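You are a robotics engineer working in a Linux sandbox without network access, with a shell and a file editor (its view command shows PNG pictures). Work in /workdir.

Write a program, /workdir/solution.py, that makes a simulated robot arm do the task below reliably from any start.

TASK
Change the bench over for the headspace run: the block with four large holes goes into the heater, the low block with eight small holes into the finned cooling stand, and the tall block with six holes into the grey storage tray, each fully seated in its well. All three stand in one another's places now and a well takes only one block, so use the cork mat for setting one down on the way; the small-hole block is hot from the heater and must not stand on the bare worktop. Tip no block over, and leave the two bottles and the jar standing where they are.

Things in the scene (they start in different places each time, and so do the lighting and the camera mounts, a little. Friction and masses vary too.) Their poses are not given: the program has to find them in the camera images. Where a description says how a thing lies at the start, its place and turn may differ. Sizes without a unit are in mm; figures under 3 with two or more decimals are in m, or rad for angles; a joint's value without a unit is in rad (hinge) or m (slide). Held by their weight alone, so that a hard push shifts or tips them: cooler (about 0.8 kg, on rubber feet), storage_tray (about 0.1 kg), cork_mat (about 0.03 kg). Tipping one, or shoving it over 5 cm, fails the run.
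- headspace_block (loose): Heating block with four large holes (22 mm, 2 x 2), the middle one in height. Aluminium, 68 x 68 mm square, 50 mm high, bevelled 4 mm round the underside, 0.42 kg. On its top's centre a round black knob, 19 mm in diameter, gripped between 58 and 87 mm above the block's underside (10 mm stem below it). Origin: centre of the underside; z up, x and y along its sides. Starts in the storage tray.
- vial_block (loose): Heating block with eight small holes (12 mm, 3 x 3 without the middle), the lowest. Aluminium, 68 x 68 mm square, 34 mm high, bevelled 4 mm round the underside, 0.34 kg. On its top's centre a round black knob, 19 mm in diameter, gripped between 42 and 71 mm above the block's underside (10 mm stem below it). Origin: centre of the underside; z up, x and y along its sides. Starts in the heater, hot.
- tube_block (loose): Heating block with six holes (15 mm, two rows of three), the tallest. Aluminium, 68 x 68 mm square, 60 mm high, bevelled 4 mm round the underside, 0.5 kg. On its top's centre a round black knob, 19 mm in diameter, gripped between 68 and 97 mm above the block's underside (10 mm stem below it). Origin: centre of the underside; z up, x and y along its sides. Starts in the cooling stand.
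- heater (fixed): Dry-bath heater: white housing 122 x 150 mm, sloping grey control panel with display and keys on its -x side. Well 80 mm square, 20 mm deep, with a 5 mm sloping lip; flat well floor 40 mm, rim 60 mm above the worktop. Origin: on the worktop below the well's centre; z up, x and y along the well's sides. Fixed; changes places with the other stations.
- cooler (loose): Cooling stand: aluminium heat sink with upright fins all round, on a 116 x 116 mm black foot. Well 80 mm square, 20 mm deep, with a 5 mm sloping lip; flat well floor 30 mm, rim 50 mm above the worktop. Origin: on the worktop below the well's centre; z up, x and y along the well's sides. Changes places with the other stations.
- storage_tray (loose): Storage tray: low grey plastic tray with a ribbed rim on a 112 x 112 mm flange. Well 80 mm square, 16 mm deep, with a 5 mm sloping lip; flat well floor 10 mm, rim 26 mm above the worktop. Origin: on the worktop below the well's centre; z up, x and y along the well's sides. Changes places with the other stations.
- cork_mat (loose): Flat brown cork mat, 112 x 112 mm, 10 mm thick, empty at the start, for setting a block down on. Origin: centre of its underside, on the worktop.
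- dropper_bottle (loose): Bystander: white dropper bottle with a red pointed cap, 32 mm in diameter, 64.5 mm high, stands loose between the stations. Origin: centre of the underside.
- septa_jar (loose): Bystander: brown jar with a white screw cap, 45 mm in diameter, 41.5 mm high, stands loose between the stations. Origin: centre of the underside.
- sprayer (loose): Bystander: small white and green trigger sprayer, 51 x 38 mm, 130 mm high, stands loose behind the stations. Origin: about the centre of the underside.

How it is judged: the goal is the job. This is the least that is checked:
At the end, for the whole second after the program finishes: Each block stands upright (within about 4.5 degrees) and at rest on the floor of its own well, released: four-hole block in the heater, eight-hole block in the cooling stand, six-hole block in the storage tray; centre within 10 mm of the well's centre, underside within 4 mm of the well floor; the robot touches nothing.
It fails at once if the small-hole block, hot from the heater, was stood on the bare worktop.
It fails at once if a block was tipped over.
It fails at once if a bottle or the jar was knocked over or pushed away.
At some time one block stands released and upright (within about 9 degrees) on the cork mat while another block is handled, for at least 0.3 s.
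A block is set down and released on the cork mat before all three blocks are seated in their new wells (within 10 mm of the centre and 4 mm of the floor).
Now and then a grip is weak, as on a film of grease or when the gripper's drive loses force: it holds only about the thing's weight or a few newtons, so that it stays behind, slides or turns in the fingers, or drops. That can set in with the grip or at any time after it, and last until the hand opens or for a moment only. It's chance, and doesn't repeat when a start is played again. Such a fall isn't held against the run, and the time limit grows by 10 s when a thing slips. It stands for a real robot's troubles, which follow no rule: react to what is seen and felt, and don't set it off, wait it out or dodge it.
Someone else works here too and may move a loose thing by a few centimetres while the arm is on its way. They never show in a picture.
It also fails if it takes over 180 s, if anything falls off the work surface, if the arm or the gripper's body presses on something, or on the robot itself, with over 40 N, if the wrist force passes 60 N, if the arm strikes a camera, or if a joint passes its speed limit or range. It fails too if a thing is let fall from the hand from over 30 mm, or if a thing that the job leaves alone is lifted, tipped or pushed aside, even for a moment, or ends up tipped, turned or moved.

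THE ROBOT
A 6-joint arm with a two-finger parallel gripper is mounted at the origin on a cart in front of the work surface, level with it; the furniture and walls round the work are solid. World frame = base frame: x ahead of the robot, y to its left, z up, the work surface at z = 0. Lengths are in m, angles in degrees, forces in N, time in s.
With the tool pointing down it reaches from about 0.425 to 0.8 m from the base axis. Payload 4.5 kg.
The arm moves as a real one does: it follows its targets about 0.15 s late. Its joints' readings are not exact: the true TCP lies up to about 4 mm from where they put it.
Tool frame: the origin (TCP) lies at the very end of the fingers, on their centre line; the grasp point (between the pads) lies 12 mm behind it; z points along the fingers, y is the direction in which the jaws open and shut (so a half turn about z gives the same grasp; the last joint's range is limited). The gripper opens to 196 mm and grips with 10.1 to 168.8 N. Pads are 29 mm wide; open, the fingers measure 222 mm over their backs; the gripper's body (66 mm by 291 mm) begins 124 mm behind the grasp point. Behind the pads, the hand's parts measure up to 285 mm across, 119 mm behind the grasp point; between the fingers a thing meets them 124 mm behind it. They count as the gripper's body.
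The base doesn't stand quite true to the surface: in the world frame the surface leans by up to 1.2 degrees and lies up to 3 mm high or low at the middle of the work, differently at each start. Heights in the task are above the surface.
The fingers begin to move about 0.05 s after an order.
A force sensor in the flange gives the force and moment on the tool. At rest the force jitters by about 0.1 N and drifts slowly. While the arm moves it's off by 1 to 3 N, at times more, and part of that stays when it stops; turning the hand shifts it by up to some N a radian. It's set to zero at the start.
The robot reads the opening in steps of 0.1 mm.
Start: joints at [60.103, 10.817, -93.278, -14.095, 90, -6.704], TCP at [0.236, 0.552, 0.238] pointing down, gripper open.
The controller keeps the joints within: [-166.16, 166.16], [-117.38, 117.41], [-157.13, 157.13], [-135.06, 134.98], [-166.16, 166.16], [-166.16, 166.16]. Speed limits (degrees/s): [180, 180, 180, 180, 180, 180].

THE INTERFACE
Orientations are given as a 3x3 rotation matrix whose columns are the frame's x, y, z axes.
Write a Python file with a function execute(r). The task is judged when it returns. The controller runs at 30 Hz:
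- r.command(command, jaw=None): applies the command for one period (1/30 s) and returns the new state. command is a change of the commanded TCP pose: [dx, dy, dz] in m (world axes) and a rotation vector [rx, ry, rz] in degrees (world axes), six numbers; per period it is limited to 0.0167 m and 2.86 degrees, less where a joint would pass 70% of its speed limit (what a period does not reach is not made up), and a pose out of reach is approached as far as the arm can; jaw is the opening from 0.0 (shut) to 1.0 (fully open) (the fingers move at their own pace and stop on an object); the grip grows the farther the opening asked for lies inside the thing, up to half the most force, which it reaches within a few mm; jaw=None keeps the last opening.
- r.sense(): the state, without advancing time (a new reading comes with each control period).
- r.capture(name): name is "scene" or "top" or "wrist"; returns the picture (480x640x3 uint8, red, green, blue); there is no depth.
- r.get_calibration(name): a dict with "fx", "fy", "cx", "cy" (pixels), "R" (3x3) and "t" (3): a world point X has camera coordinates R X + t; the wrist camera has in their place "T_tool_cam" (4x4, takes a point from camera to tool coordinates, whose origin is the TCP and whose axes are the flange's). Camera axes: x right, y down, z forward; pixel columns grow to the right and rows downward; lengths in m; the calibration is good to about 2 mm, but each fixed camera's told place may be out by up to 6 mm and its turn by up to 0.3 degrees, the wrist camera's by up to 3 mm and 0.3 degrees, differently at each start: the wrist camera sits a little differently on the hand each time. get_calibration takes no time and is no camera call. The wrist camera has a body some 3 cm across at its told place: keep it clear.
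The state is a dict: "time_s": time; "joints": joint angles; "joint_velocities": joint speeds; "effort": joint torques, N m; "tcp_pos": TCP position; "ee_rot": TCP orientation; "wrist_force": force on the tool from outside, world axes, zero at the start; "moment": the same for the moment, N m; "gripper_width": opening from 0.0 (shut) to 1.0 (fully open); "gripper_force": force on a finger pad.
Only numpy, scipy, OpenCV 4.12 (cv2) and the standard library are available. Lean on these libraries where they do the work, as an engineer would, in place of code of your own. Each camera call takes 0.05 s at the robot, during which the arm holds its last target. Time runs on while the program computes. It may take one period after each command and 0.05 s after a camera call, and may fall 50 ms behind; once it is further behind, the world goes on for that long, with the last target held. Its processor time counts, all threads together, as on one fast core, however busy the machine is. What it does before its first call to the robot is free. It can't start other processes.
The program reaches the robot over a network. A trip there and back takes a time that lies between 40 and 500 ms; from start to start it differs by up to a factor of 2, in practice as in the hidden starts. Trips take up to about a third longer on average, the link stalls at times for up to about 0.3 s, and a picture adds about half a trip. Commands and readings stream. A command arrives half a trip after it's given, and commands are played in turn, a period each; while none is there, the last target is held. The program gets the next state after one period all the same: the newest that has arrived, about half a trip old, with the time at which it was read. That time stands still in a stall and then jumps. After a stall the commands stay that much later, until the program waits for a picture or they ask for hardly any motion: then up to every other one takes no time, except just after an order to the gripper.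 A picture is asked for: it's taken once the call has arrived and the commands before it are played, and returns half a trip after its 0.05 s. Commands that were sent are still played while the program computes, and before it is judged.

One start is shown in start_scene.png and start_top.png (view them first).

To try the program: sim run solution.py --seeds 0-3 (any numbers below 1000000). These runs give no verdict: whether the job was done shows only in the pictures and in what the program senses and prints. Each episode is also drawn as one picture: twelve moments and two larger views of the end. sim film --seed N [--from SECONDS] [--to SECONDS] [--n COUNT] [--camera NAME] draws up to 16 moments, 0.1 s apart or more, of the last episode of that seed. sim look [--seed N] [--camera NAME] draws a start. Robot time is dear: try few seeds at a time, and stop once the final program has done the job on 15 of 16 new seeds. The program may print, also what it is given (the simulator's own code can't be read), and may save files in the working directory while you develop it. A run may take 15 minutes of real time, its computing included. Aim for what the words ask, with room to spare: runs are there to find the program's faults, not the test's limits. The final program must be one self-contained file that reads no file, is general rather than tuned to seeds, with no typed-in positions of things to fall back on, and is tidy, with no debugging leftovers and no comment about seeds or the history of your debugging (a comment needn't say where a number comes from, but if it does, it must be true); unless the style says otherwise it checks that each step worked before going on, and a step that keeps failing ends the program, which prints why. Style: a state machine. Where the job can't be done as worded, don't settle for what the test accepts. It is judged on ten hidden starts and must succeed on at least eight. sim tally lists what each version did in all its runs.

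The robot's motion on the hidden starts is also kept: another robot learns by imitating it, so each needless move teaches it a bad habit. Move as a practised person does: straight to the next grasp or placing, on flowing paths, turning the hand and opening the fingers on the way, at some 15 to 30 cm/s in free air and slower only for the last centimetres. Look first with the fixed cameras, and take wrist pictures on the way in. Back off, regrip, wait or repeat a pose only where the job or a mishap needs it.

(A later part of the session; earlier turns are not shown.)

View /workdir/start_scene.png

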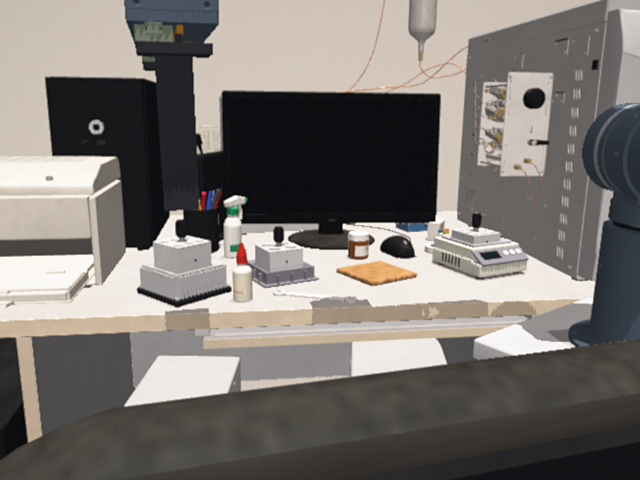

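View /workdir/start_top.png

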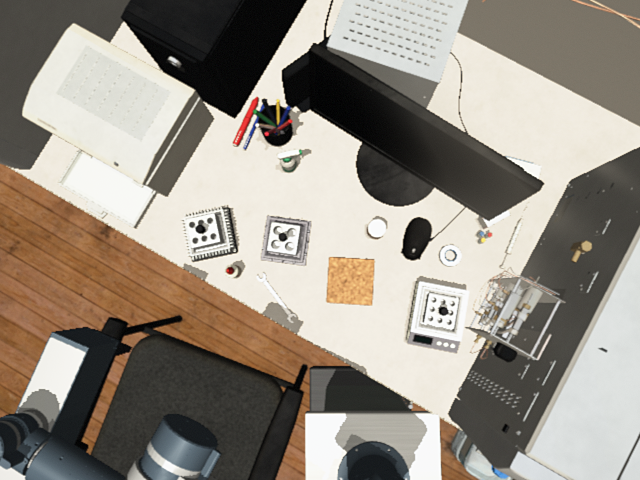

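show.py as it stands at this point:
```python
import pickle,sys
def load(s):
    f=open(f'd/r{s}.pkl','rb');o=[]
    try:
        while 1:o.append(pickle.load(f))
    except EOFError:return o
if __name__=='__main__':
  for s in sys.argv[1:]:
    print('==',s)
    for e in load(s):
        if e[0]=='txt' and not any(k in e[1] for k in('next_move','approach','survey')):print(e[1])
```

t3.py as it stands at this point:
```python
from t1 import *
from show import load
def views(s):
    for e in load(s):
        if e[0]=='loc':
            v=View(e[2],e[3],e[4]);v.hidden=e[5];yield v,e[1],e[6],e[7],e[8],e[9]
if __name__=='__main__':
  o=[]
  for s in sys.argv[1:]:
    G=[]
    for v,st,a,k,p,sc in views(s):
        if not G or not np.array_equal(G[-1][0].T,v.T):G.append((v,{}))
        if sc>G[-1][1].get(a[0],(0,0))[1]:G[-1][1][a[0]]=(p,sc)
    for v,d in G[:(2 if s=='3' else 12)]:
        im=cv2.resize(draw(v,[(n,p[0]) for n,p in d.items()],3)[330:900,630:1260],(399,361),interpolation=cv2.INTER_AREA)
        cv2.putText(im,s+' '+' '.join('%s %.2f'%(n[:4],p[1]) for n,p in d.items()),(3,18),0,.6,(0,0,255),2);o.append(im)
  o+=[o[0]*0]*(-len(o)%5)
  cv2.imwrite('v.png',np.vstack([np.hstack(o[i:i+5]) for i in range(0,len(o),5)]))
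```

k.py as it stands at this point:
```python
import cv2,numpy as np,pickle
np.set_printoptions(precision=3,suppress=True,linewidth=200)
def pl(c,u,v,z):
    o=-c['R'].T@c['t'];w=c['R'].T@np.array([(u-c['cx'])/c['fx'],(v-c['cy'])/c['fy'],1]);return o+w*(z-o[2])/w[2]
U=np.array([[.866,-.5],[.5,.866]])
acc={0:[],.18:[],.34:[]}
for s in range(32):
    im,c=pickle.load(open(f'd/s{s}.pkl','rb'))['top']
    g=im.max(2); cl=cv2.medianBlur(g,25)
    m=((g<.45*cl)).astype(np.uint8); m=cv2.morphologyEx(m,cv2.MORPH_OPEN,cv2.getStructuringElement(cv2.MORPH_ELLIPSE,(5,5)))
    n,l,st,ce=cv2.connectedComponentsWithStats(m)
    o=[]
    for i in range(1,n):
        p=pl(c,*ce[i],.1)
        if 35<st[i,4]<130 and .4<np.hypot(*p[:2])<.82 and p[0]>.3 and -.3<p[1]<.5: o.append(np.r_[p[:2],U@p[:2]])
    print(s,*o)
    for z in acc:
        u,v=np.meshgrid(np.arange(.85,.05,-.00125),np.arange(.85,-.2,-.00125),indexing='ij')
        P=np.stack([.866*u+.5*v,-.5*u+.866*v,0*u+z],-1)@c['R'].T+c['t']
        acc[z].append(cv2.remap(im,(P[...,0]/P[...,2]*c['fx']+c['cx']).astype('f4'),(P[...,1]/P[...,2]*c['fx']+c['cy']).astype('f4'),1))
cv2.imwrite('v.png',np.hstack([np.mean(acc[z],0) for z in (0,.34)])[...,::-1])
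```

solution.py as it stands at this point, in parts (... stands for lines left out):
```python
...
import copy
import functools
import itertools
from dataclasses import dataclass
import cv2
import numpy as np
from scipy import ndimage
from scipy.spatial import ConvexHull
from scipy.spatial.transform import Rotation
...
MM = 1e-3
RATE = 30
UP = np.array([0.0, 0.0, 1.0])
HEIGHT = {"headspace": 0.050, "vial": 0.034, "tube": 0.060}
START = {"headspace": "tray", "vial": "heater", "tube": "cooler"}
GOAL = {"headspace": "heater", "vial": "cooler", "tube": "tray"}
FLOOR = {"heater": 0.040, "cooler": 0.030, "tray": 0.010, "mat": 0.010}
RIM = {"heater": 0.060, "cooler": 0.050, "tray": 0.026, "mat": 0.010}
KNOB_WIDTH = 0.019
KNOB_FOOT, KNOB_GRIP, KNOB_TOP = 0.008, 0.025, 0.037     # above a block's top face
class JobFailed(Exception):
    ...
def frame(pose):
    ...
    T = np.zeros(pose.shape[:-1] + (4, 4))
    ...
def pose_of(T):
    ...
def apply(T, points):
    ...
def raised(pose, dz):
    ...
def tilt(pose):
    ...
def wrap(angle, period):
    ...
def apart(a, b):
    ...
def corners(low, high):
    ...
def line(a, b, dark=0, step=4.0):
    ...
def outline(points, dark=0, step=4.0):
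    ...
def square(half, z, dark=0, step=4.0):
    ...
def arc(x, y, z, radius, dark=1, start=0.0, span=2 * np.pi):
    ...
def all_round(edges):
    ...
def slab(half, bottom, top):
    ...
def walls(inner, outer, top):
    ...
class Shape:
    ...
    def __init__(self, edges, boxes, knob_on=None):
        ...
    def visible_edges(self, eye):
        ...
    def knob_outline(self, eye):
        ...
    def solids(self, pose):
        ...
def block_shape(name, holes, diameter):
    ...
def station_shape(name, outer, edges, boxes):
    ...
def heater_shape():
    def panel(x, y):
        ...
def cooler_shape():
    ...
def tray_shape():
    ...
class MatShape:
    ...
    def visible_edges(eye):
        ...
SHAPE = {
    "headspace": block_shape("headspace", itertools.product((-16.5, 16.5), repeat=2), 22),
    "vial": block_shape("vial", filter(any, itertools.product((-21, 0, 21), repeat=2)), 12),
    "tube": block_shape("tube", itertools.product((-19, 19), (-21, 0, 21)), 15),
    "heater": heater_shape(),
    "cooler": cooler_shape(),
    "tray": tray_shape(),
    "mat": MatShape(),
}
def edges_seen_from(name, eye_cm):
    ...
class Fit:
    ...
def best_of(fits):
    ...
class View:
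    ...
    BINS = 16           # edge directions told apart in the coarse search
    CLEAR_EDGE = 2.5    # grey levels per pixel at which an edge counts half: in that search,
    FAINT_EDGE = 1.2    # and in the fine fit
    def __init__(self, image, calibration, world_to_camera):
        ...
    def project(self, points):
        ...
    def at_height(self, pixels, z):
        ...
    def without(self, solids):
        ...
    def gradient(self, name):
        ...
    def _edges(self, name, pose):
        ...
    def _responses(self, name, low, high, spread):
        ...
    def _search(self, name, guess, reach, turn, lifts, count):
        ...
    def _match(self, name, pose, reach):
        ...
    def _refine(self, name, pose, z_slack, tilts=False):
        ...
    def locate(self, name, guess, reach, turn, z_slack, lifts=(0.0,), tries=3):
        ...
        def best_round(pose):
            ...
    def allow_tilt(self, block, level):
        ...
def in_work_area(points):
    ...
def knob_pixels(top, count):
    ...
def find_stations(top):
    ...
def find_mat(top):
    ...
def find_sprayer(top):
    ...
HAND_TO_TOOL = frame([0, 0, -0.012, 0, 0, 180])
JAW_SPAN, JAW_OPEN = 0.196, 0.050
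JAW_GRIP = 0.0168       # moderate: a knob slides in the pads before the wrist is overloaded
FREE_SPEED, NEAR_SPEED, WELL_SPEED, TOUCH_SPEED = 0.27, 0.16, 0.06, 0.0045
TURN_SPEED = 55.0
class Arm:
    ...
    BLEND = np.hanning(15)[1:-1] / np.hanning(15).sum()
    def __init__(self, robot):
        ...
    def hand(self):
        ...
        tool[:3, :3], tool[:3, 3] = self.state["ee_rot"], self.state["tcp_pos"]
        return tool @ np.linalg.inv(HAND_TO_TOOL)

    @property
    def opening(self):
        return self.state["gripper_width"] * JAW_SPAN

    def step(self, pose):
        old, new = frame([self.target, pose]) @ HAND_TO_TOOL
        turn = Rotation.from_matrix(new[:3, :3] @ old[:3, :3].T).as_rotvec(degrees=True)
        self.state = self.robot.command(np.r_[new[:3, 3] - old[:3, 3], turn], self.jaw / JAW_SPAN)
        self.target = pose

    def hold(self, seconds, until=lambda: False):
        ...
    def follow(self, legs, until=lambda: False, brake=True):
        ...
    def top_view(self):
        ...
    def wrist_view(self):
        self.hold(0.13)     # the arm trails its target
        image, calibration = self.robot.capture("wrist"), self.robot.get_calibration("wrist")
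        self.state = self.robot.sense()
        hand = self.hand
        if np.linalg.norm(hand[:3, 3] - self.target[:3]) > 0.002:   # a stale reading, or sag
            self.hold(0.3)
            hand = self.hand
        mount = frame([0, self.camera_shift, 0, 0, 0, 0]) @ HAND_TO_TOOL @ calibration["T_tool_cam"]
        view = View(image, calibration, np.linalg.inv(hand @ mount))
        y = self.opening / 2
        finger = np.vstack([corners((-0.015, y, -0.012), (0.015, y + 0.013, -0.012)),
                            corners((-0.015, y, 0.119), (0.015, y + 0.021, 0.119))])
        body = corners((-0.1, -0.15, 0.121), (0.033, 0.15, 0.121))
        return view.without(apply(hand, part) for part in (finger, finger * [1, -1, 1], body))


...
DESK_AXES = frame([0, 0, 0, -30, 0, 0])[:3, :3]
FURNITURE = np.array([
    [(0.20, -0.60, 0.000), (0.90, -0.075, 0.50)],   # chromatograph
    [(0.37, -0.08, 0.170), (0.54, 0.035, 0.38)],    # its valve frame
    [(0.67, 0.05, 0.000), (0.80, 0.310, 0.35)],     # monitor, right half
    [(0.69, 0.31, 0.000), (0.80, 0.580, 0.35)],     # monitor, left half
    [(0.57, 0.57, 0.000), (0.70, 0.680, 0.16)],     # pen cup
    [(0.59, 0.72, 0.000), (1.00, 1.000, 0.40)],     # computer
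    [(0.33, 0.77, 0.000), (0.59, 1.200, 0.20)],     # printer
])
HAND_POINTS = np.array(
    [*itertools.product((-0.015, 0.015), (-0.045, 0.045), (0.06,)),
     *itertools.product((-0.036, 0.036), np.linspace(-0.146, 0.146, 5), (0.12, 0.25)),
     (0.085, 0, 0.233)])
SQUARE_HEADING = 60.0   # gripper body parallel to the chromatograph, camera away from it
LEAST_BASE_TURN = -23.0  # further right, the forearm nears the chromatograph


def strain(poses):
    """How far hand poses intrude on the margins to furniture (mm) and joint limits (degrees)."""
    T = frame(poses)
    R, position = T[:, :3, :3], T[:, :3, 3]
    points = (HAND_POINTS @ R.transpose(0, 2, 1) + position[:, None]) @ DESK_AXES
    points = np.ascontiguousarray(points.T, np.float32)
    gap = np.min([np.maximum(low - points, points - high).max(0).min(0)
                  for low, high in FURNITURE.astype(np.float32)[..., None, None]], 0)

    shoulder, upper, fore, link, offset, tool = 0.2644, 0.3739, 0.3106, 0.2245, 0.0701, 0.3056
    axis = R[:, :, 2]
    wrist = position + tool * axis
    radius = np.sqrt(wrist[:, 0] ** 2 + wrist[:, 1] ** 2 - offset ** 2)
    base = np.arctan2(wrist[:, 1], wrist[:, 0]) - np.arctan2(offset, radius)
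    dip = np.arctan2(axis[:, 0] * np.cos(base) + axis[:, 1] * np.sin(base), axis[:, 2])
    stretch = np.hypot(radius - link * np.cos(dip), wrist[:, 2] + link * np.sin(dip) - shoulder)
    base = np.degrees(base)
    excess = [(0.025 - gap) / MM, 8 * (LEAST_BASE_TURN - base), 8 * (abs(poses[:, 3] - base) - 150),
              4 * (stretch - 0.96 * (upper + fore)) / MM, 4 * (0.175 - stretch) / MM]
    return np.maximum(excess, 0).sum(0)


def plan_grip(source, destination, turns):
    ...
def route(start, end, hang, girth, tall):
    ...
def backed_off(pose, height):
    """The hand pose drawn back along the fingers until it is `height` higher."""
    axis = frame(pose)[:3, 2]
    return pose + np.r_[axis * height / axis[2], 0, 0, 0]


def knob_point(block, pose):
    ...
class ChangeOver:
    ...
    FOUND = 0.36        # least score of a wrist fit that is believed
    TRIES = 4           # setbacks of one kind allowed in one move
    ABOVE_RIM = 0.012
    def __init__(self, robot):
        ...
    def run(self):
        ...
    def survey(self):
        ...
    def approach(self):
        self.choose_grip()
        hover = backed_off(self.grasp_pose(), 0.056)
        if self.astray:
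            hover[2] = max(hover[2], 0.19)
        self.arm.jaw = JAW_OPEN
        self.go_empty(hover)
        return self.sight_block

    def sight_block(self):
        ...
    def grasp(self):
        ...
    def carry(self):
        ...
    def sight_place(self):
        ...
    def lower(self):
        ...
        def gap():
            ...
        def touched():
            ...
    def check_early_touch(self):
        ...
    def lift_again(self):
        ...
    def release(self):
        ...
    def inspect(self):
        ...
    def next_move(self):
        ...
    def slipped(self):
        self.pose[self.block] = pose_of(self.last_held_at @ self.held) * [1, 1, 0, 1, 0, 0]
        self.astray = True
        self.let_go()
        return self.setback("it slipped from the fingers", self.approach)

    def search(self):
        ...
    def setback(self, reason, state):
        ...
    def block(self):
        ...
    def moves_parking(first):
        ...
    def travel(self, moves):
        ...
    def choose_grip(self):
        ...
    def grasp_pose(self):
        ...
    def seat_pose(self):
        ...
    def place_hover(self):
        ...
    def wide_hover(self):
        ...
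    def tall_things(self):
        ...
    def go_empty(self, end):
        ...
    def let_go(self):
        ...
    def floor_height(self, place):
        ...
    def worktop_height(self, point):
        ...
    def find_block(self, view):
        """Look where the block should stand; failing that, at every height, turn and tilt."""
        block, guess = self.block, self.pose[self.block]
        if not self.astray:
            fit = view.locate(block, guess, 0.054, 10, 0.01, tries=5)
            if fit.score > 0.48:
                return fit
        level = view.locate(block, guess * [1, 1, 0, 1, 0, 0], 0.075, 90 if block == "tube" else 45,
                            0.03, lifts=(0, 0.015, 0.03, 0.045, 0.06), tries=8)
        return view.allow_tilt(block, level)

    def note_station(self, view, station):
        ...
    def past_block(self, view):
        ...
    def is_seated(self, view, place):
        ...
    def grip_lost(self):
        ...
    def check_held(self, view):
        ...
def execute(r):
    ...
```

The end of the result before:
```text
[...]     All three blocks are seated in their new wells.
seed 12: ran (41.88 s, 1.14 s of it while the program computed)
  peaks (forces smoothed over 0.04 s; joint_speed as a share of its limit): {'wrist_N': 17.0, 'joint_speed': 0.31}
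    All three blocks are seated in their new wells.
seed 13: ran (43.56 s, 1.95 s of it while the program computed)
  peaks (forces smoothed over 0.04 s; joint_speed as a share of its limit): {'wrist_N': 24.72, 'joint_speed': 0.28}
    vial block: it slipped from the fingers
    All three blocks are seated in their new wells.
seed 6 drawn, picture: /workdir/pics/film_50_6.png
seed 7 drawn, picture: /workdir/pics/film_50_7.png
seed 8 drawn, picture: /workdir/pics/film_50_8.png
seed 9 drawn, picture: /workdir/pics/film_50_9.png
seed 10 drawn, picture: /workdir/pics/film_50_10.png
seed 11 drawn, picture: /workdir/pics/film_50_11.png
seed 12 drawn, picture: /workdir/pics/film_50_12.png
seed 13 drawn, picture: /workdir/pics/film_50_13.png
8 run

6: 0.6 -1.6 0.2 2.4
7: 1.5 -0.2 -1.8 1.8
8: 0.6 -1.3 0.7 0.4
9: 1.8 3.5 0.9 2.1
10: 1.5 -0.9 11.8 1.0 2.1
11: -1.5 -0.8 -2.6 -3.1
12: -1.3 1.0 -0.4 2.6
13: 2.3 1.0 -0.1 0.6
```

```bash
cd /workdir; python3 show.py 9; python3 show.py 10 | grep -B12 -A10 early;  python3 show.py 6 11 13 | grep -B4 -A11 slipped; python3 t3.py 9 10
python3 - <<'E'
from show import *
import numpy as np
for s in range(6,14):
    L=[e for e in load(s) if e[0]=='step'];Q=np.array([e[4]['joints'] for e in L]);V=np.abs([e[4]['joint_velocities'] for e in L]);i=np.unravel_index(V.argmax(),V.shape)
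    print(s,Q.min(0).round(),Q.max(0).round(),V.max().round(),i[1],L[i[0]][4]['time_s'],L[i[0]][1])
E
```

View /workdir/v.png

```text
== 9
2.5 sight_block  w50.0 F0
     vial [612.2 369.   41.9   6.9] d[-3.5 -2.8  1.9  0.3] 0.64
     heater [609.9 366.3  -0.9   6. ] d[-2.3 -2.8 -2.8 -0.9] 0.57
     vial [611.8 368.4  40.6   6.9] d[-0.4 -0.6  0.1  0. ] 0.64
3.3 grasp [60. 25.  0.] w50.0 F0
4.9 carry  w18.7 F0
7.9 sight_place  w17.3 F23
     vial [ 451.2 -180.    77.9    6.3] d[ 2.1  0.7 -0.8 -0.7] 0.49
     vial [ 450.1 -182.    73.7    6.5] d[ 1.1 -1.2 -5.  -0.4] 0.62
     mat [ 443.5 -210.9    4.3   -9.5] d[-3.9 -6.1  4.4 -0.2] 0.78
8.6 lower held [ 29.9  -1.5 -60.7 -56.2 -13.9  19.9] w17.3 F23
10.8 release gap 1.8 w17.3 F23
12.7 sight_block  w50.0 F0
     headspace [469.2  86.8  13.9  -9.4] d[-5.4 -2.3  3.8 -0.7] 0.60
     tray [469.6  85.3   4.6 -10.4] d[ 0.4 -1.4  0.8 -0.9] 0.73
     headspace [469.3  86.8  14.2  -9.4] d[ 0.  0. -0.  0.] 0.60
13.5 grasp [50.   0.  14.7] w50.0 F0
15.0 carry  w17.9 F1
16.2 slipped  w16.7 F0
17.4 sight_block  w50.0 F0
     headspace [457.7  82.3  14.5  -9.6] d[ -2.9 -11.2  14.5  -0.3] 0.67
18.2 grasp [50.   0.  15.6] w50.0 F0
20.8 carry  w17.9 F1
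22.7 sight_place  w17.3 F23
     headspace [600.3 371.3 113.9   5.3] d[ 1.   2.2  0.  -0.8] 0.42
     headspace [600.3 370.7 114.    5.1] d[ 1.   1.5  0.1 -1. ] 0.54
     headspace [600.2 371.4 114.    5.1] d[1.  2.2 0.1 0. ] 0.42
     heater [610.5 368.9   0.3   6. ] d[ 0.6  2.6 -0.2  0.1] 0.75
23.5 lower held [  4.8  -0.2 -78.1 -60.9   1.2  -1.4] w17.3 F23
25.6 release gap 3.5 w17.3 F23
27.0 sight_block  w50.0 F0
     tube [644.4 194.9  32.    9.8] d[-5.5 -5.6  2.   0.1] 0.63
     cooler [642.1 195.6  -0.1   9.5] d[-2.3  0.7 -2.1 -0.3] 0.64
     tube [644.4 194.7  31.    9.8] d[-0.  -0.1  0.  -0. ] 0.63
27.8 grasp [ 70.    0.  -20.1] w50.0 F0
29.2 carry  w18.7 F2
30.7 sight_place  w17.3 F24
     tube [460.   89.9  83.7 -10.5] d[ 0.6  1.4  0.1 -0.3] 0.56
     tube [460.1  89.1  76.8 -10.7] d[ 0.7  0.6 -6.8 -0.5] 0.61
     tray [455.   90.7   4.6 -10.6] d[-14.6   5.4   0.3  -0.3] 0.68
31.5 lower held [  0.7  -0.1 -95.9 -60.9   0.7  -0.7] w17.3 F24
35.9 lift_again  w17.3 F24
36.8 sight_place  w17.3 F24
     tube [444.7  94.   83.8 -10.6] d[-0.   0.1  0.  -0.1] 0.60
     tube [444.6  94.5  91.2 -10.4] d[-0.1  0.6  7.4  0.1] 0.62
     tube [444.7  94.   83.8 -10.6] d[-0.   0.1  0.  -0.2] 0.60
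     tray [449.8  92.2   4.8 -10.4] d[-5.3  1.4  0.2  0.2] 0.68
37.6 lower held [  0.8  -0.1 -95.9 -60.9   0.7  -0.7] w17.3 F24
42.0 lift_again  w17.3 F24
42.9 sight_place  w17.3 F24
     tube [439.5  95.4  84.1 -10.3] d[-0. -0.  0. -0.] 0.61
     tube [439.4  95.9  91.6 -10. ] d[-0.1  0.5  7.5  0.2] 0.62
     tube [439.5  95.4  84.1 -10.3] d[-0.  -0.   0.  -0.2] 0.61
     tray [444.7  93.2   5.  -10.2] d[-5.1  1.   0.2  0.2] 0.69
43.7 lower held [  0.8  -0.1 -95.8 -61.    0.7  -0.7] w17.3 F24
46.2 release gap 0.9 w17.3 F24
48.0 sight_block  w50.0 F0
     vial [ 432.  -208.1   17.3    6.4] d[-1.7 -0.4  1.2 -0.1] 0.62
48.8 grasp [60.  25.   2.9] w50.0 F0
50.3 carry  w18.4 F1
52.7 sight_place  w17.3 F24
     vial [639.1 214.5 104.1  10. ] d[-0.2  0.6 -0.4  0.3] 0.60
     vial [638.8 213.8 102.6  10. ] d[-0.6 -0.2 -1.9  0.4] 0.62
     cooler [640.7 199.3   1.    9.4] d[-1.4  3.7  0.1 -0.1] 0.78
53.5 lower held [ 29.2   0.5 -56.4 -55.9 -13.9  19.9] w17.3 F24
55.9 release gap 2.1 w17.3 F24
56.0 inspect  w17.3 F24
     vial [631.4 203.   32.6   9.6] d[ 0.8  0.4 -0.5  0. ] 0.59
     cooler [637.7 197.7   0.7   9.5] d[-2.9 -1.6 -0.3  0.1] 0.71
21.6 sight_block  w50.0 F0
     vial [667.1 229.2  40.8  -8.4] d[-1.9 -7.5  0.8  0.3] 0.49
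     heater [665.9 230.5   3.6  -8.1] d[-1.1  1.4  2.8  0.3] 0.60
     vial [667.6 229.7  42.2  -8.4] d[ 0.5  0.5  0.  -0. ] 0.50
22.6 grasp [40.  25.  16.4] w50.0 F0
24.3 carry  w17.9 F1
26.8 sight_place  w17.3 F23
     vial [ 413.3 -183.   100.6    7.9] d[ 0.1  0.5  0.2 -0.1] 0.57
     vial [ 413.5 -182.6  101.5    7.9] d[ 0.4  0.9  1.1 -0.1] 0.57
     vial [ 413.3 -183.   100.6    7.9] d[ 0.1  0.5  0.2 -0. ] 0.57
     cooler [ 411.3 -200.4    2.4    7.7] d[-0.5 -0.2 -0.2  0.1] 0.71
27.8 lower held [ 28.8   0.2 -48.9 -51.5 -15.6  18.9] w17.3 F23
29.3 check_early_touch gap 11.8 w17.3 F23
     vial [ 397.9 -196.7   42.1    8.4] d[ 0.4  0.4  0.2 -0. ] 0.59
     vial [ 398.1 -196.4   42.8    8.4] d[ 0.5  0.6  0.9 -0. ] 0.58
     vial [ 397.9 -196.7   42.1    8.4] d[0.4 0.3 0.2 0. ] 0.59
30.7 lift_again  w17.3 F23
31.5 sight_place  w17.3 F23
     vial [ 412.1 -184.   100.1    8.1] d[-0.3 -0.2  0.2  0. ] 0.59
     vial [ 412.2 -183.7  100.7    8.2] d[-0.1  0.1  0.8  0.1] 0.60
     vial [ 412.1 -184.   100.1    8.1] d[-0.3 -0.2  0.2 -0. ] 0.60
     cooler [ 404.4 -199.3    2.5    8.3] d[-6.9  1.1  0.1  0.6] 0.71
32.5 lower held [ 28.8   0.2 -48.5 -51.5 -15.6  18.9] w17.3 F23
28.8 sight_block  w50.0 F0
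     headspace [599.8 297.5  18.9   6.6] d[-0.4  1.7  0.8  0.1] 0.54
29.3 grasp [60.   7.  -9.6] w50.0 F0
30.8 carry  w18.4 F1
32.0 slipped  w16.7 F0
33.3 sight_block  w50.0 F0
     headspace [598.7 298.1  19.2   6.8] d[ 1.7  3.6 19.2  0.3] 0.62
33.9 grasp [60.   7.  -9.9] w50.0 F0
36.6 carry  w17.4 F22
39.1 sight_place  w17.3 F24
     headspace [ 434.7 -118.8  116.8   -3.1] d[-0.9 -1.  -0.2 -0.1] 0.61
     headspace [ 434.5 -119.   115.4   -3.1] d[-1.2 -1.2 -1.6 -0.1] 0.62
     heater [ 431.6 -124.5    6.8   -3.1] d[-1.  -2.8 -0.  -0.1] 0.69
39.7 lower held [  7.5   0.1 -75.3 -53.5  -4.1   5.6] w17.3 F24
41.4 release gap 2.4 w17.3 F24
41.5 inspect  w17.3 F24
--
     tray [614.  143.9   0.1  -0.1] d[-0.7 -1.   0.3  1. ] 0.75
     headspace [614.8 144.7   9.9  -1.2] d[ 0.  -0.1 -0.1 -0.1] 0.65
21.9 grasp [ 70.   25.  -11.1] w50.0 F0
23.6 carry  w17.9 F2
24.9 slipped  w16.7 F0
26.2 sight_block  w50.0 F0
     headspace [616.9 147.5   9.2  -1.3] d[ 3.6  4.   9.2 -0.2] 0.66
26.8 grasp [ 70.   25.  -10.4] w50.0 F0
29.5 carry  w18.1 F1
31.8 sight_place  w17.4 F26
     headspace [ 417.  -170.1  112.   -11. ] d[-1.1 -2.4 -0.1  0.6] 0.62
     headspace [ 416.9 -170.3  111.6  -11.1] d[-1.3 -2.6 -0.6  0.6] 0.63
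     heater [ 409.1 -183.9    1.7  -11.3] d[ 0.2 -0.3  0.1  0.4] 0.58
32.4 lower held [ 29.2  -0.2 -69.8 -72.4  -8.   23.7] w17.4 F26
35.4 release gap -2.6 w17.4 F26
36.9 sight_block  w50.0 F0
--
     heater [587.6 373.1   3.   -5.8] d[-1.  -1.6 -5.8  1.7] 0.74
     vial [588.3 374.2  44.6  -7.5] d[-0.3 -0.5  0.1 -0. ] 0.54
3.1 grasp [60.  0.  0.] w50.0 F0
4.7 carry  w18.1 F0
6.0 slipped  w16.7 F0
7.4 sight_block  w50.0 F0
     vial [590.2 373.9  48.   -8.2] d[ 3.1  0.9 48.  -0.7] 0.59
8.1 grasp [60.  0.  0.] w50.0 F0
10.7 carry  w17.9 F1
12.5 sight_place  w17.3 F24
     vial [458.2  90.5  75.4  -7.9] d[ 0.8 -2.6 -0.2  0.3] 0.55
     vial [458.1  90.3  73.5  -7.9] d[ 0.7 -2.8 -2.1  0.3] 0.57
     mat [456.6  88.2   4.7   1.3] d[-0.5 -4.7  3.4 -0.3] 0.81
13.2 lower held [ -2.1  -2.  -59.6 -67.9   0.   -0. ] w17.3 F24
14.8 release gap 2.3 w17.3 F24
16.2 sight_block  w50.0 F0
6 [ -20.   -7. -143.  -63.   76. -117.] [ 60.  37. -77.  -4.  90.   4.] 70.0 5 20.3 sight_block
7 [ -20.   -8. -134.  -51.   83.  -79.] [ 60.  35. -77. -14.  90.  -7.] 55.0 2 9.6833 approach
8 [ -21.   -8. -133.  -49.   76.  -83.] [ 60.  45. -52.   8.  90.  -7.] 58.0 2 28.125 sight_block
9 [ -20.  -10. -139.  -52.   66.  -80.] [60. 68. -0. 43. 91. -7.] 123.0 2 2.575 sight_block
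10 [ -22.   -7. -140.  -53.   67.  -81.] [60. 68. -0. 44. 90. -7.] 100.0 2 21.7167 sight_block
11 [ -17.   -7. -137.  -51.   66.  -76.] [ 60.  51. -37.  23.  90.  -7.] 57.0 2 16.7833 sight_place
12 [ -20.   -4. -127.  -47.   70.  -79.] [ 60.  51. -36.  21.  90.  -7.] 55.0 2 26.3333 sight_place
13 [ -21.   -9. -139.  -55.   90.  -91.] [ 60.  34. -81. -14.  90.  -7.] 51.0 2 37.6167 sight_place
```

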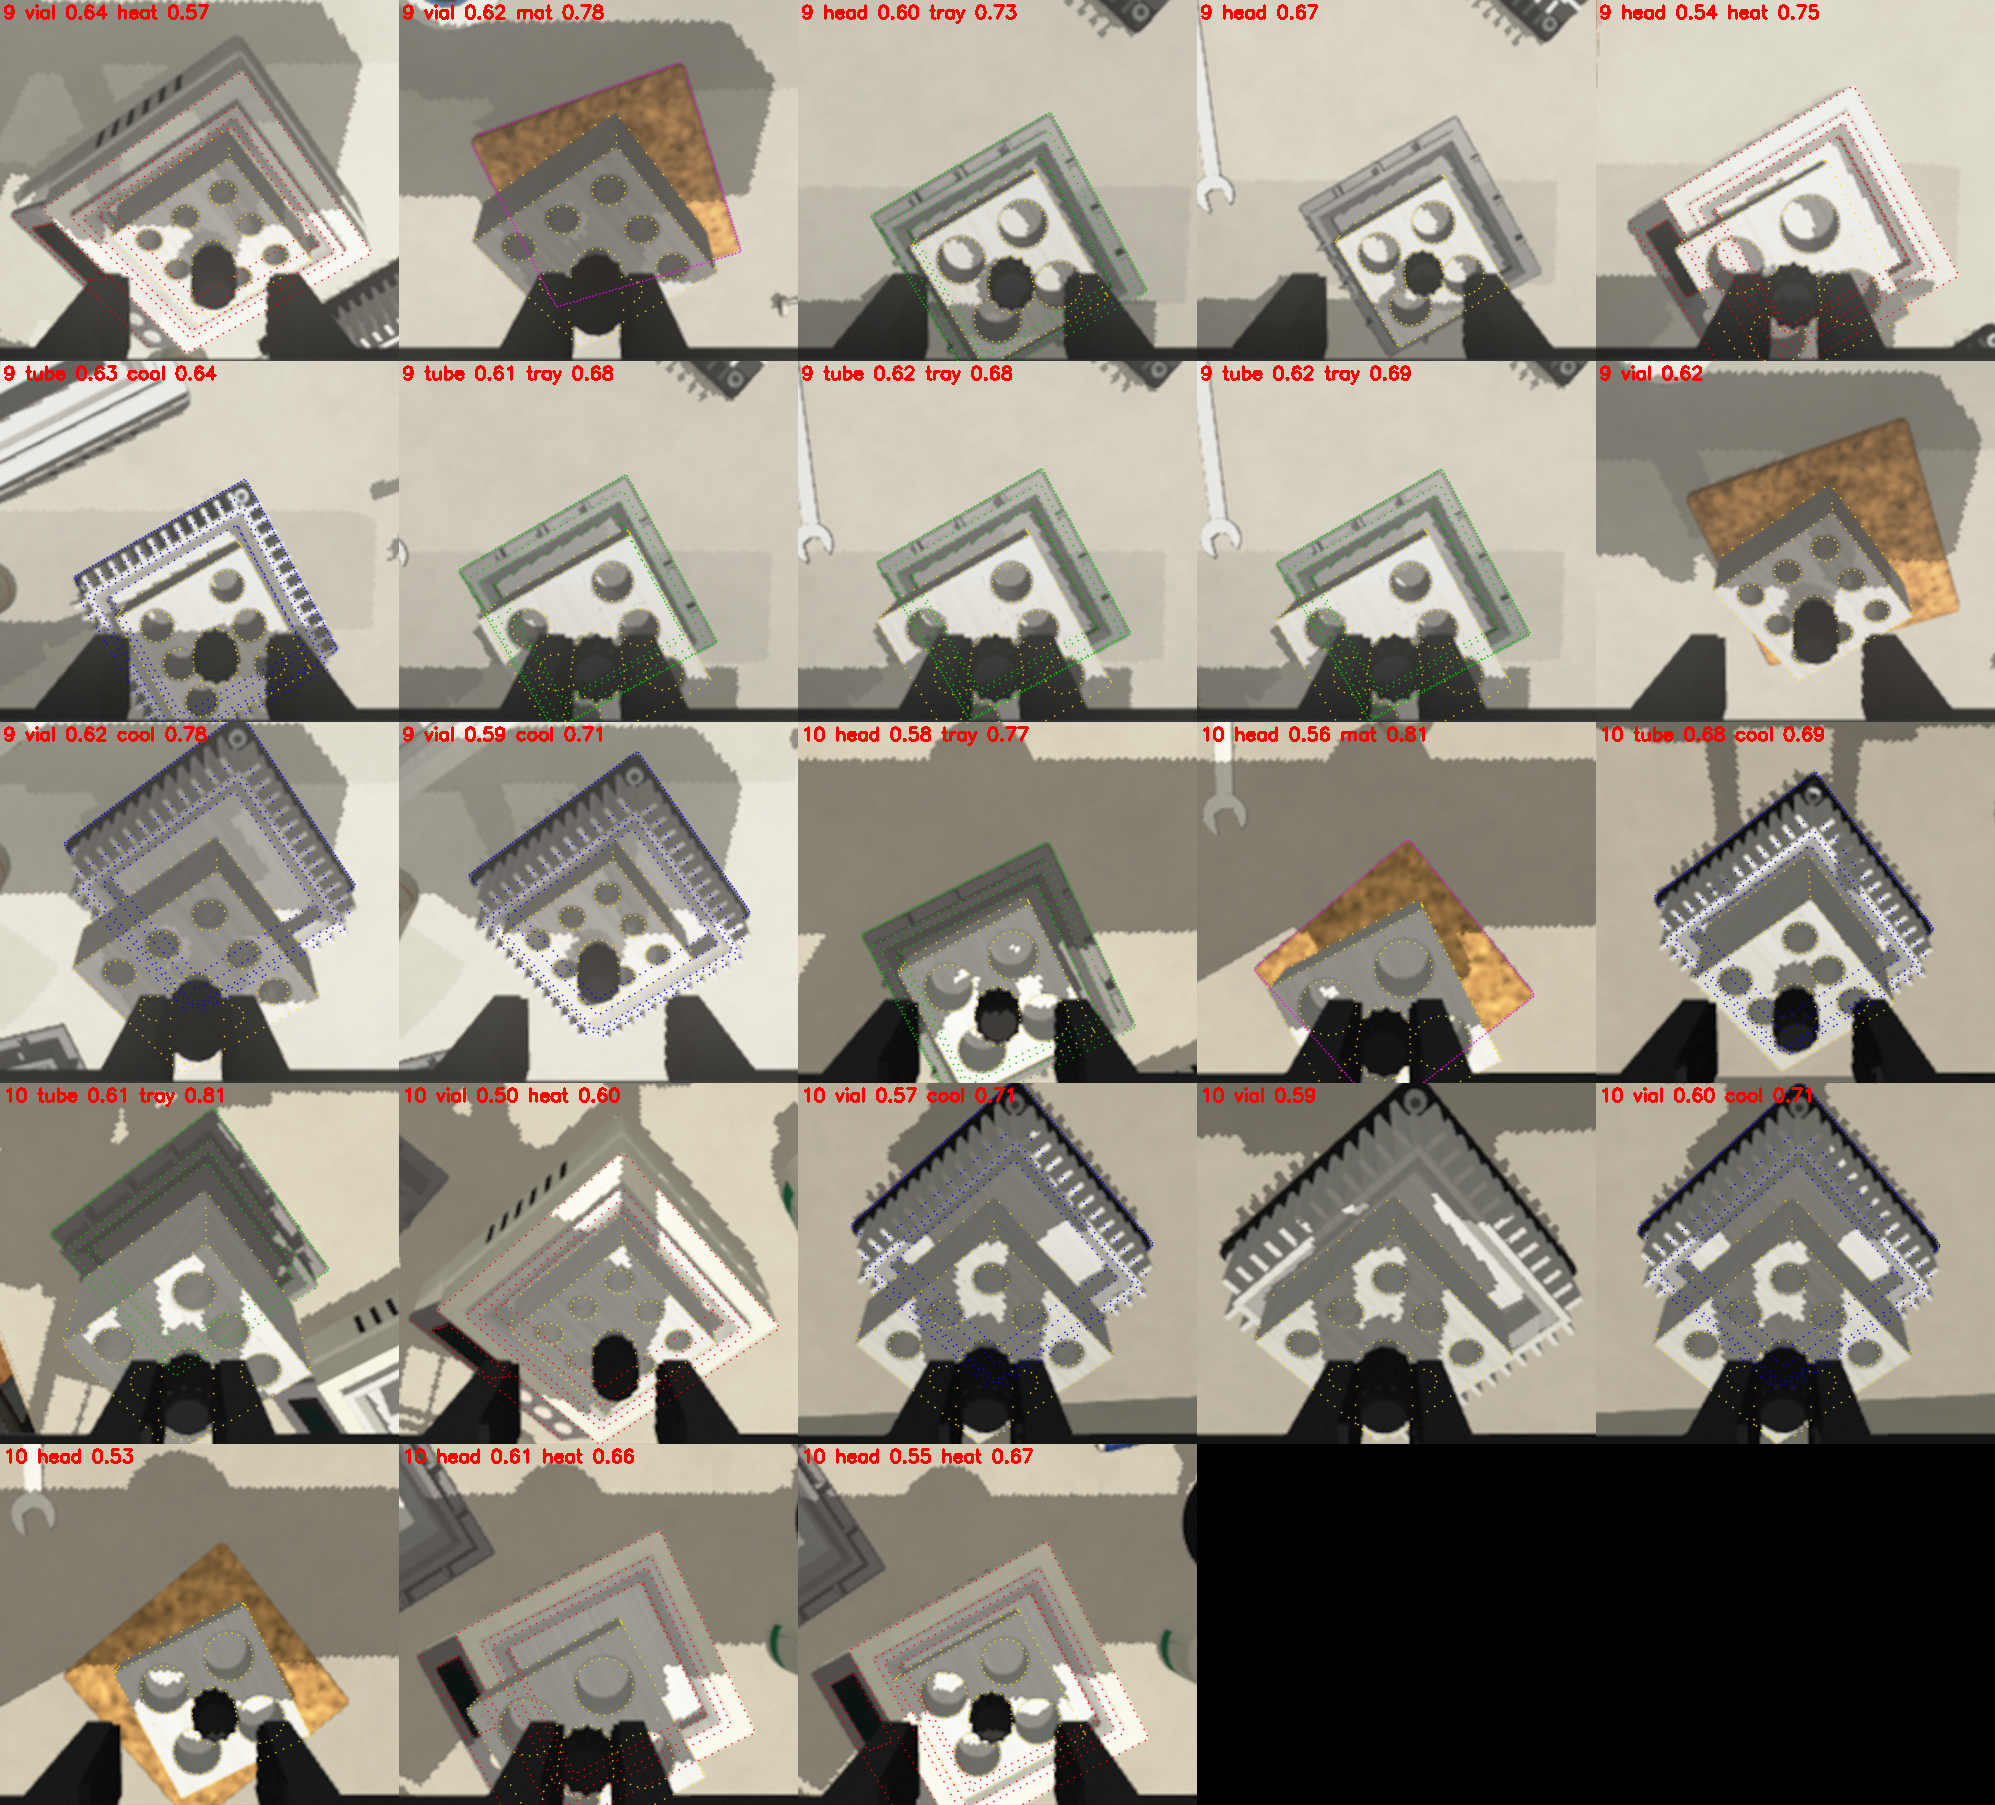

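```bash
cd /workdir; python3 - <<'E'
s=open('p2.py').read()
a=s.index("        hand = self.hand\n        if np.linalg");b=s.index("        mount =")
s=s[:a]+'''        if self.off_target():       # a stale reading, or the arm could not get there
            self.hold(0.6, until=lambda: not self.off_target())
        hand = self.hand
        if self.off_target():
            self.target = pose_of(hand)
'''+s[b:]
s=s.replace('''    def step(self''','''    def off_target(self):
        return np.linalg.norm(self.hand[:3, 3] - self.target[:3]) > 0.0025

    def step(self''')
a=s.index("def strain");b=s.index("def route")
s=s[:a]+'''def margins(poses):
    """For each hand pose: gap to the furniture, turn of the base, shoulder-to-wrist stretch."""
    T = frame(poses)
    R, position = T[:, :3, :3], T[:, :3, 3]
    points = (HAND_POINTS @ R.transpose(0, 2, 1) + position[:, None]) @ DESK_AXES
    points = np.ascontiguousarray(points.T, np.float32)
    gap = np.min([np.maximum(low - points, points - high).max(0).min(0)
                  for low, high in FURNITURE.astype(np.float32)[..., None, None]], 0)

    shoulder, upper, fore, link, offset, tool = 0.2644, 0.3739, 0.3106, 0.2245, 0.0701, 0.3056
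    axis = R[:, :, 2]
    wrist = position + tool * axis
    radius = np.sqrt(wrist[:, 0] ** 2 + wrist[:, 1] ** 2 - offset ** 2)
    base = np.arctan2(wrist[:, 1], wrist[:, 0]) - np.arctan2(offset, radius)
    dip = np.arctan2(axis[:, 0] * np.cos(base) + axis[:, 1] * np.sin(base), axis[:, 2])
    stretch = np.hypot(radius - link * np.cos(dip), wrist[:, 2] + link * np.sin(dip) - shoulder)
    return gap, np.degrees(base), stretch / (upper + fore)


def strain(poses):
    """A cost for each hand pose that comes near the furniture or the arm's limits."""
    gap, base, stretch = margins(poses)
    excess = [(0.022 - gap) / MM, 3 * (0.008 - gap) / MM,
              10 * (LEAST_BASE_TURN - base), 10 * (abs(poses[:, 3] - base) - 150),
              5000 * (stretch - 0.965), 5000 * (0.25 - stretch)]
    return np.maximum(excess, 0).sum(0)


def plan_grip(source, destination, turns):
    """Heading and lean at the grasp, and the turn on the way, that keep the hand clear."""
    options = np.array(list(itertools.product(SQUARE_HEADING + np.arange(-100, 101, 10),
                                              (0, 7, 14, 18, 22, 25), turns)))
    options = options[abs(options[:, 0] + options[:, 2] - SQUARE_HEADING) <= 100]
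    heading, lean, turn = options.T
    cost = 0.05 * abs(heading + turn / 2 - SQUARE_HEADING) + 0.4 * lean + 0.15 * abs(turn)
    for share, lift, back in ((0, 0, 0), (0, 0.02, 0.04), (0.25, 0.09, 0),
                              (0.75, 0.09, 0), (1, 0.03, 0.04), (1, 0, 0)):
        point = source + share * (destination - source) + lift * UP
        poses = np.c_[np.tile(point, (len(options), 1)), heading + share * turn, lean, 0 * lean]
        cost += strain(backed_off(poses, back))
    return options[np.argmin(cost)]


'''+s[b:]
s=s.replace('''    axis = frame(pose)[:3, 2]
    return pose + np.r_[axis * height / axis[2], 0, 0, 0]''','''    axis = frame(pose)[..., :3, 2]
    return pose + np.concatenate([axis * height / axis[..., 2:], 0 * axis], -1)''')
s=s.replace('''        self.pose[self.block] = pose_of(self.last_held_at @ self.held) * [1, 1, 0, 1, 0, 0]
''','''        fell_from = pose_of(self.last_held_at @ self.held)
        self.pose[self.block] = fell_from * [1, 1, 0, 1, 0, 0]
        for place in FLOOR:
            if apart(fell_from, self.pose[place]) < 0.03:
                self.pose[self.block][2] = self.floor_height(place)
''')
s=s.replace('''        if not self.astray:
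            fit = view.locate(block, guess, 0.054, 10, 0.01, tries=5)
            if fit.score > 0.48:
                return fit
        level = view.locate(block, guess * [1, 1, 0, 1, 0, 0], 0.075, 90 if block == "tube" else 45,
                            0.03, lifts=(0, 0.015, 0.03, 0.045, 0.06), tries=8)
        return view.allow_tilt(block, level)
''','''        for other in START.keys() - {block}:
            view = view.without(SHAPE[other].solids(self.pose[other]))
        fit = view.locate(block, guess * [1, 1, 1, 1, 0, 0], 0.054, 10, 0.01, tries=5)
        if fit.score > 0.47 and not self.astray:
            return fit
        if fit.score < 0.56:
            wide = view.locate(block, guess * [1, 1, 0, 1, 0, 0], 0.075,
                               90 if block == "tube" else 45, 0.03, np.arange(5) * 0.015, tries=8)
            fit = best_of([fit, wide])
        return view.allow_tilt(block, fit)
''')
s=s.replace("hover[2] = max(hover[2], 0.19)","hover[2] = max(hover[2], 0.175)")
open('p2.py','w').write(s)
E
cat p1.py p2.py > solution.py
cat > t5.py <<'E'
import pickle,time
from solution import *
np.set_printoptions(precision=0,suppress=True,linewidth=200)
s0=pickle.load(open('d/s0.pkl','rb'))['s']
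for s in range(32):
    im,c=pickle.load(open(f'd/s{s}.pkl','rb'))['top']
    class R:
        sense=lambda _:s0;capture=lambda _,n:im;get_calibration=lambda _,n:c
    j=ChangeOver(R());P=[]
    def step(p):P.append(p);j.arm.target=p
    j.arm.step=step;j.survey();G=[]
    while j.moves:
        j.approach();G.append(j.grip);g=j.grasp_pose();j.arm.follow([(g,.1)]);j.held=np.linalg.inv(frame(g))@frame(j.pose[j.block]);j.carry();p=j.seat_pose();j.arm.follow([(raised(p,.032),.1),(p,.1)])
        j.pose[j.block]=pose_of(frame(p)@j.held);j.exit=[(backed_off(p,.04),.16)];j.moves.pop(0)
    P=np.array(P);g,b,st=margins(P);d=np.diff(P,axis=0)
    print(s,'gap %.0f base %.1f stretch %.3f %.3f v %.2f'%(g.min()*1e3,b.min(),st.max(),st.min(),np.linalg.norm(d[:,:3],axis=1).max()*30),*G)
E
OPENBLAS_NUM_THREADS=1 python3 t5.py
```

```text
0 gap 58 base -12.9 stretch 0.783 0.351 v 0.27 [60.  0.  0.] [50.  0. 15.] [60.  0.  2.] [ 70.   0. -16.]
1 gap 17 base -20.0 stretch 0.833 0.318 v 0.27 [60.  0.  0.] [60.  0. 10.] [60. 25.  4.] [ 70.  22. -11.]
2 gap 8 base -19.5 stretch 0.866 0.448 v 0.27 [10.  0.  0.] [110.   0.  -1.] [60. 25.  1.] [60. 25. -1.]
3 gap 28 base -20.1 stretch 0.900 0.448 v 0.27 [60.  0.  0.] [60.  0. -1.] [60. 18. 10.] [ 70.  18. -10.]
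4 gap 27 base -22.7 stretch 0.755 0.349 v 0.27 [60.  0.  0.] [ 70.   0. -11.] [60.  7.  7.] [60.  7.  3.]
5 gap 19 base -19.5 stretch 0.742 0.398 v 0.27 [60. 22.  0.] [60.  0.  6.] [60.  0. -4.] [60. 22.  2.]
6 gap 23 base -20.6 stretch 0.767 0.323 v 0.27 [60.  0.  0.] [10.  0. 13.] [100.  14.  -0.] [ 60.   7. -10.]
7 gap 35 base -19.4 stretch 0.783 0.401 v 0.27 [60.  0.  0.] [ 70.   0. -12.] [50.  7. 15.] [60.  7. -0.]
8 gap 26 base -20.8 stretch 0.894 0.403 v 0.27 [60.  0.  0.] [60.  0. -1.] [ 60.  14. -10.] [50. 14. 13.]
9 gap 14 base -21.9 stretch 0.946 0.413 v 0.27 [60. 18.  0.] [50.  0. 15.] [ 70.   0. -20.] [60. 22.  3.]
10 gap 9 base -21.9 stretch 0.970 0.364 v 0.27 [60.  0.  0.] [ 60.  18. -10.] [50. 22. 16.] [60.  0. -6.]
11 gap 21 base -16.9 stretch 0.941 0.370 v 0.27 [60.  0.  0.] [60. 25.  3.] [ 70.  25. -10.] [60.  0.  9.]
12 gap 26 base -20.2 stretch 0.930 0.442 v 0.27 [60.  0.  0.] [60.  0.  9.] [60. 18.  0.] [ 70.  18. -10.]
13 gap 56 base -20.6 stretch 0.763 0.358 v 0.27 [60.  0.  0.] [ 70.   0. -14.] [50.  0. 17.] [60.  0. -4.]
14 gap 9 base -20.4 stretch 0.951 0.363 v 0.27 [60.  0.  0.] [ 60.  25. -15.] [60. 22. -2.] [50.  0. 17.]
15 gap 17 base -17.1 stretch 0.914 0.382 v 0.27 [60.  0.  0.] [60.  0.  7.] [ 60.  25. -19.] [50. 25. 11.]
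16 gap 45 base -11.4 stretch 0.764 0.342 v 0.27 [60.  0.  0.] [60.  0. -5.] [50.  0. 11.] [60.  0. -8.]
17 gap 13 base -17.9 stretch 0.929 0.344 v 0.27 [60.  0.  0.] [60.  0. -5.] [60. 25. -1.] [150.  22. -83.]
18 gap 45 base -7.0 stretch 0.758 0.460 v 0.27 [60.  0.  0.] [ 70.   0. -15.] [60.  0.  2.] [50.  0. 11.]
19 gap 12 base -20.4 stretch 0.928 0.413 v 0.27 [60.  0.  0.] [60.  0. -7.] [60. 22. -1.] [50. 18. 11.]
20 gap -9 base -21.3 stretch 0.940 0.430 v 0.27 [60.  0.  0.] [50.  0. 11.] [60. 25.  5.] [ 70.  25. -16.]
21 gap 29 base -19.8 stretch 0.756 0.369 v 0.27 [60.  0.  0.] [ 70.   0. -14.] [50.  0. 16.] [60.  0. -1.]
22 gap 18 base -20.0 stretch 0.834 0.476 v 0.27 [60.  0.  0.] [60.  0.  4.] [60. 22. 15.] [ 80.  25. -18.]
23 gap 21 base -21.3 stretch 0.771 0.372 v 0.27 [60.  0.  0.] [60.  0.  2.] [60. 14.  2.] [70. 18. -7.]
24 gap -3 base -19.3 stretch 0.908 0.318 v 0.27 [60. 25.  0.] [60.  0. -9.] [60.  0.  1.] [70. 25.  8.]
25 gap 15 base -19.2 stretch 0.950 0.396 v 0.27 [60.  0.  0.] [60.  0.  9.] [ 60.  25. -11.] [60. 22.  2.]
26 gap 22 base -21.0 stretch 0.768 0.398 v 0.27 [60.  0.  0.] [ 60.  14. -13.] [140.  14. -82.] [100.   0.   4.]
27 gap 61 base -9.0 stretch 0.754 0.349 v 0.27 [60.  0.  0.] [60.  0. -1.] [60.  0.  2.] [60.  0.  0.]
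28 gap 22 base -18.4 stretch 0.798 0.340 v 0.27 [60.  0.  0.] [110.   0.  -5.] [80.  7. 20.] [ 70.   7. -18.]
29 gap 61 base -18.5 stretch 0.766 0.342 v 0.27 [60.  0.  0.] [60.  0.  3.] [60.  0. -8.] [60.  0.  5.]
30 gap 30 base -19.6 stretch 0.783 0.352 v 0.27 [60.  7.  0.] [ 70.   0. -12.] [60.  0. -3.] [50.  7. 12.]
31 gap 24 base -20.3 stretch 0.862 0.420 v 0.27 [60.  0.  0.] [50.  0. 18.] [60. 18. -6.] [ 70.  22. -12.]
```

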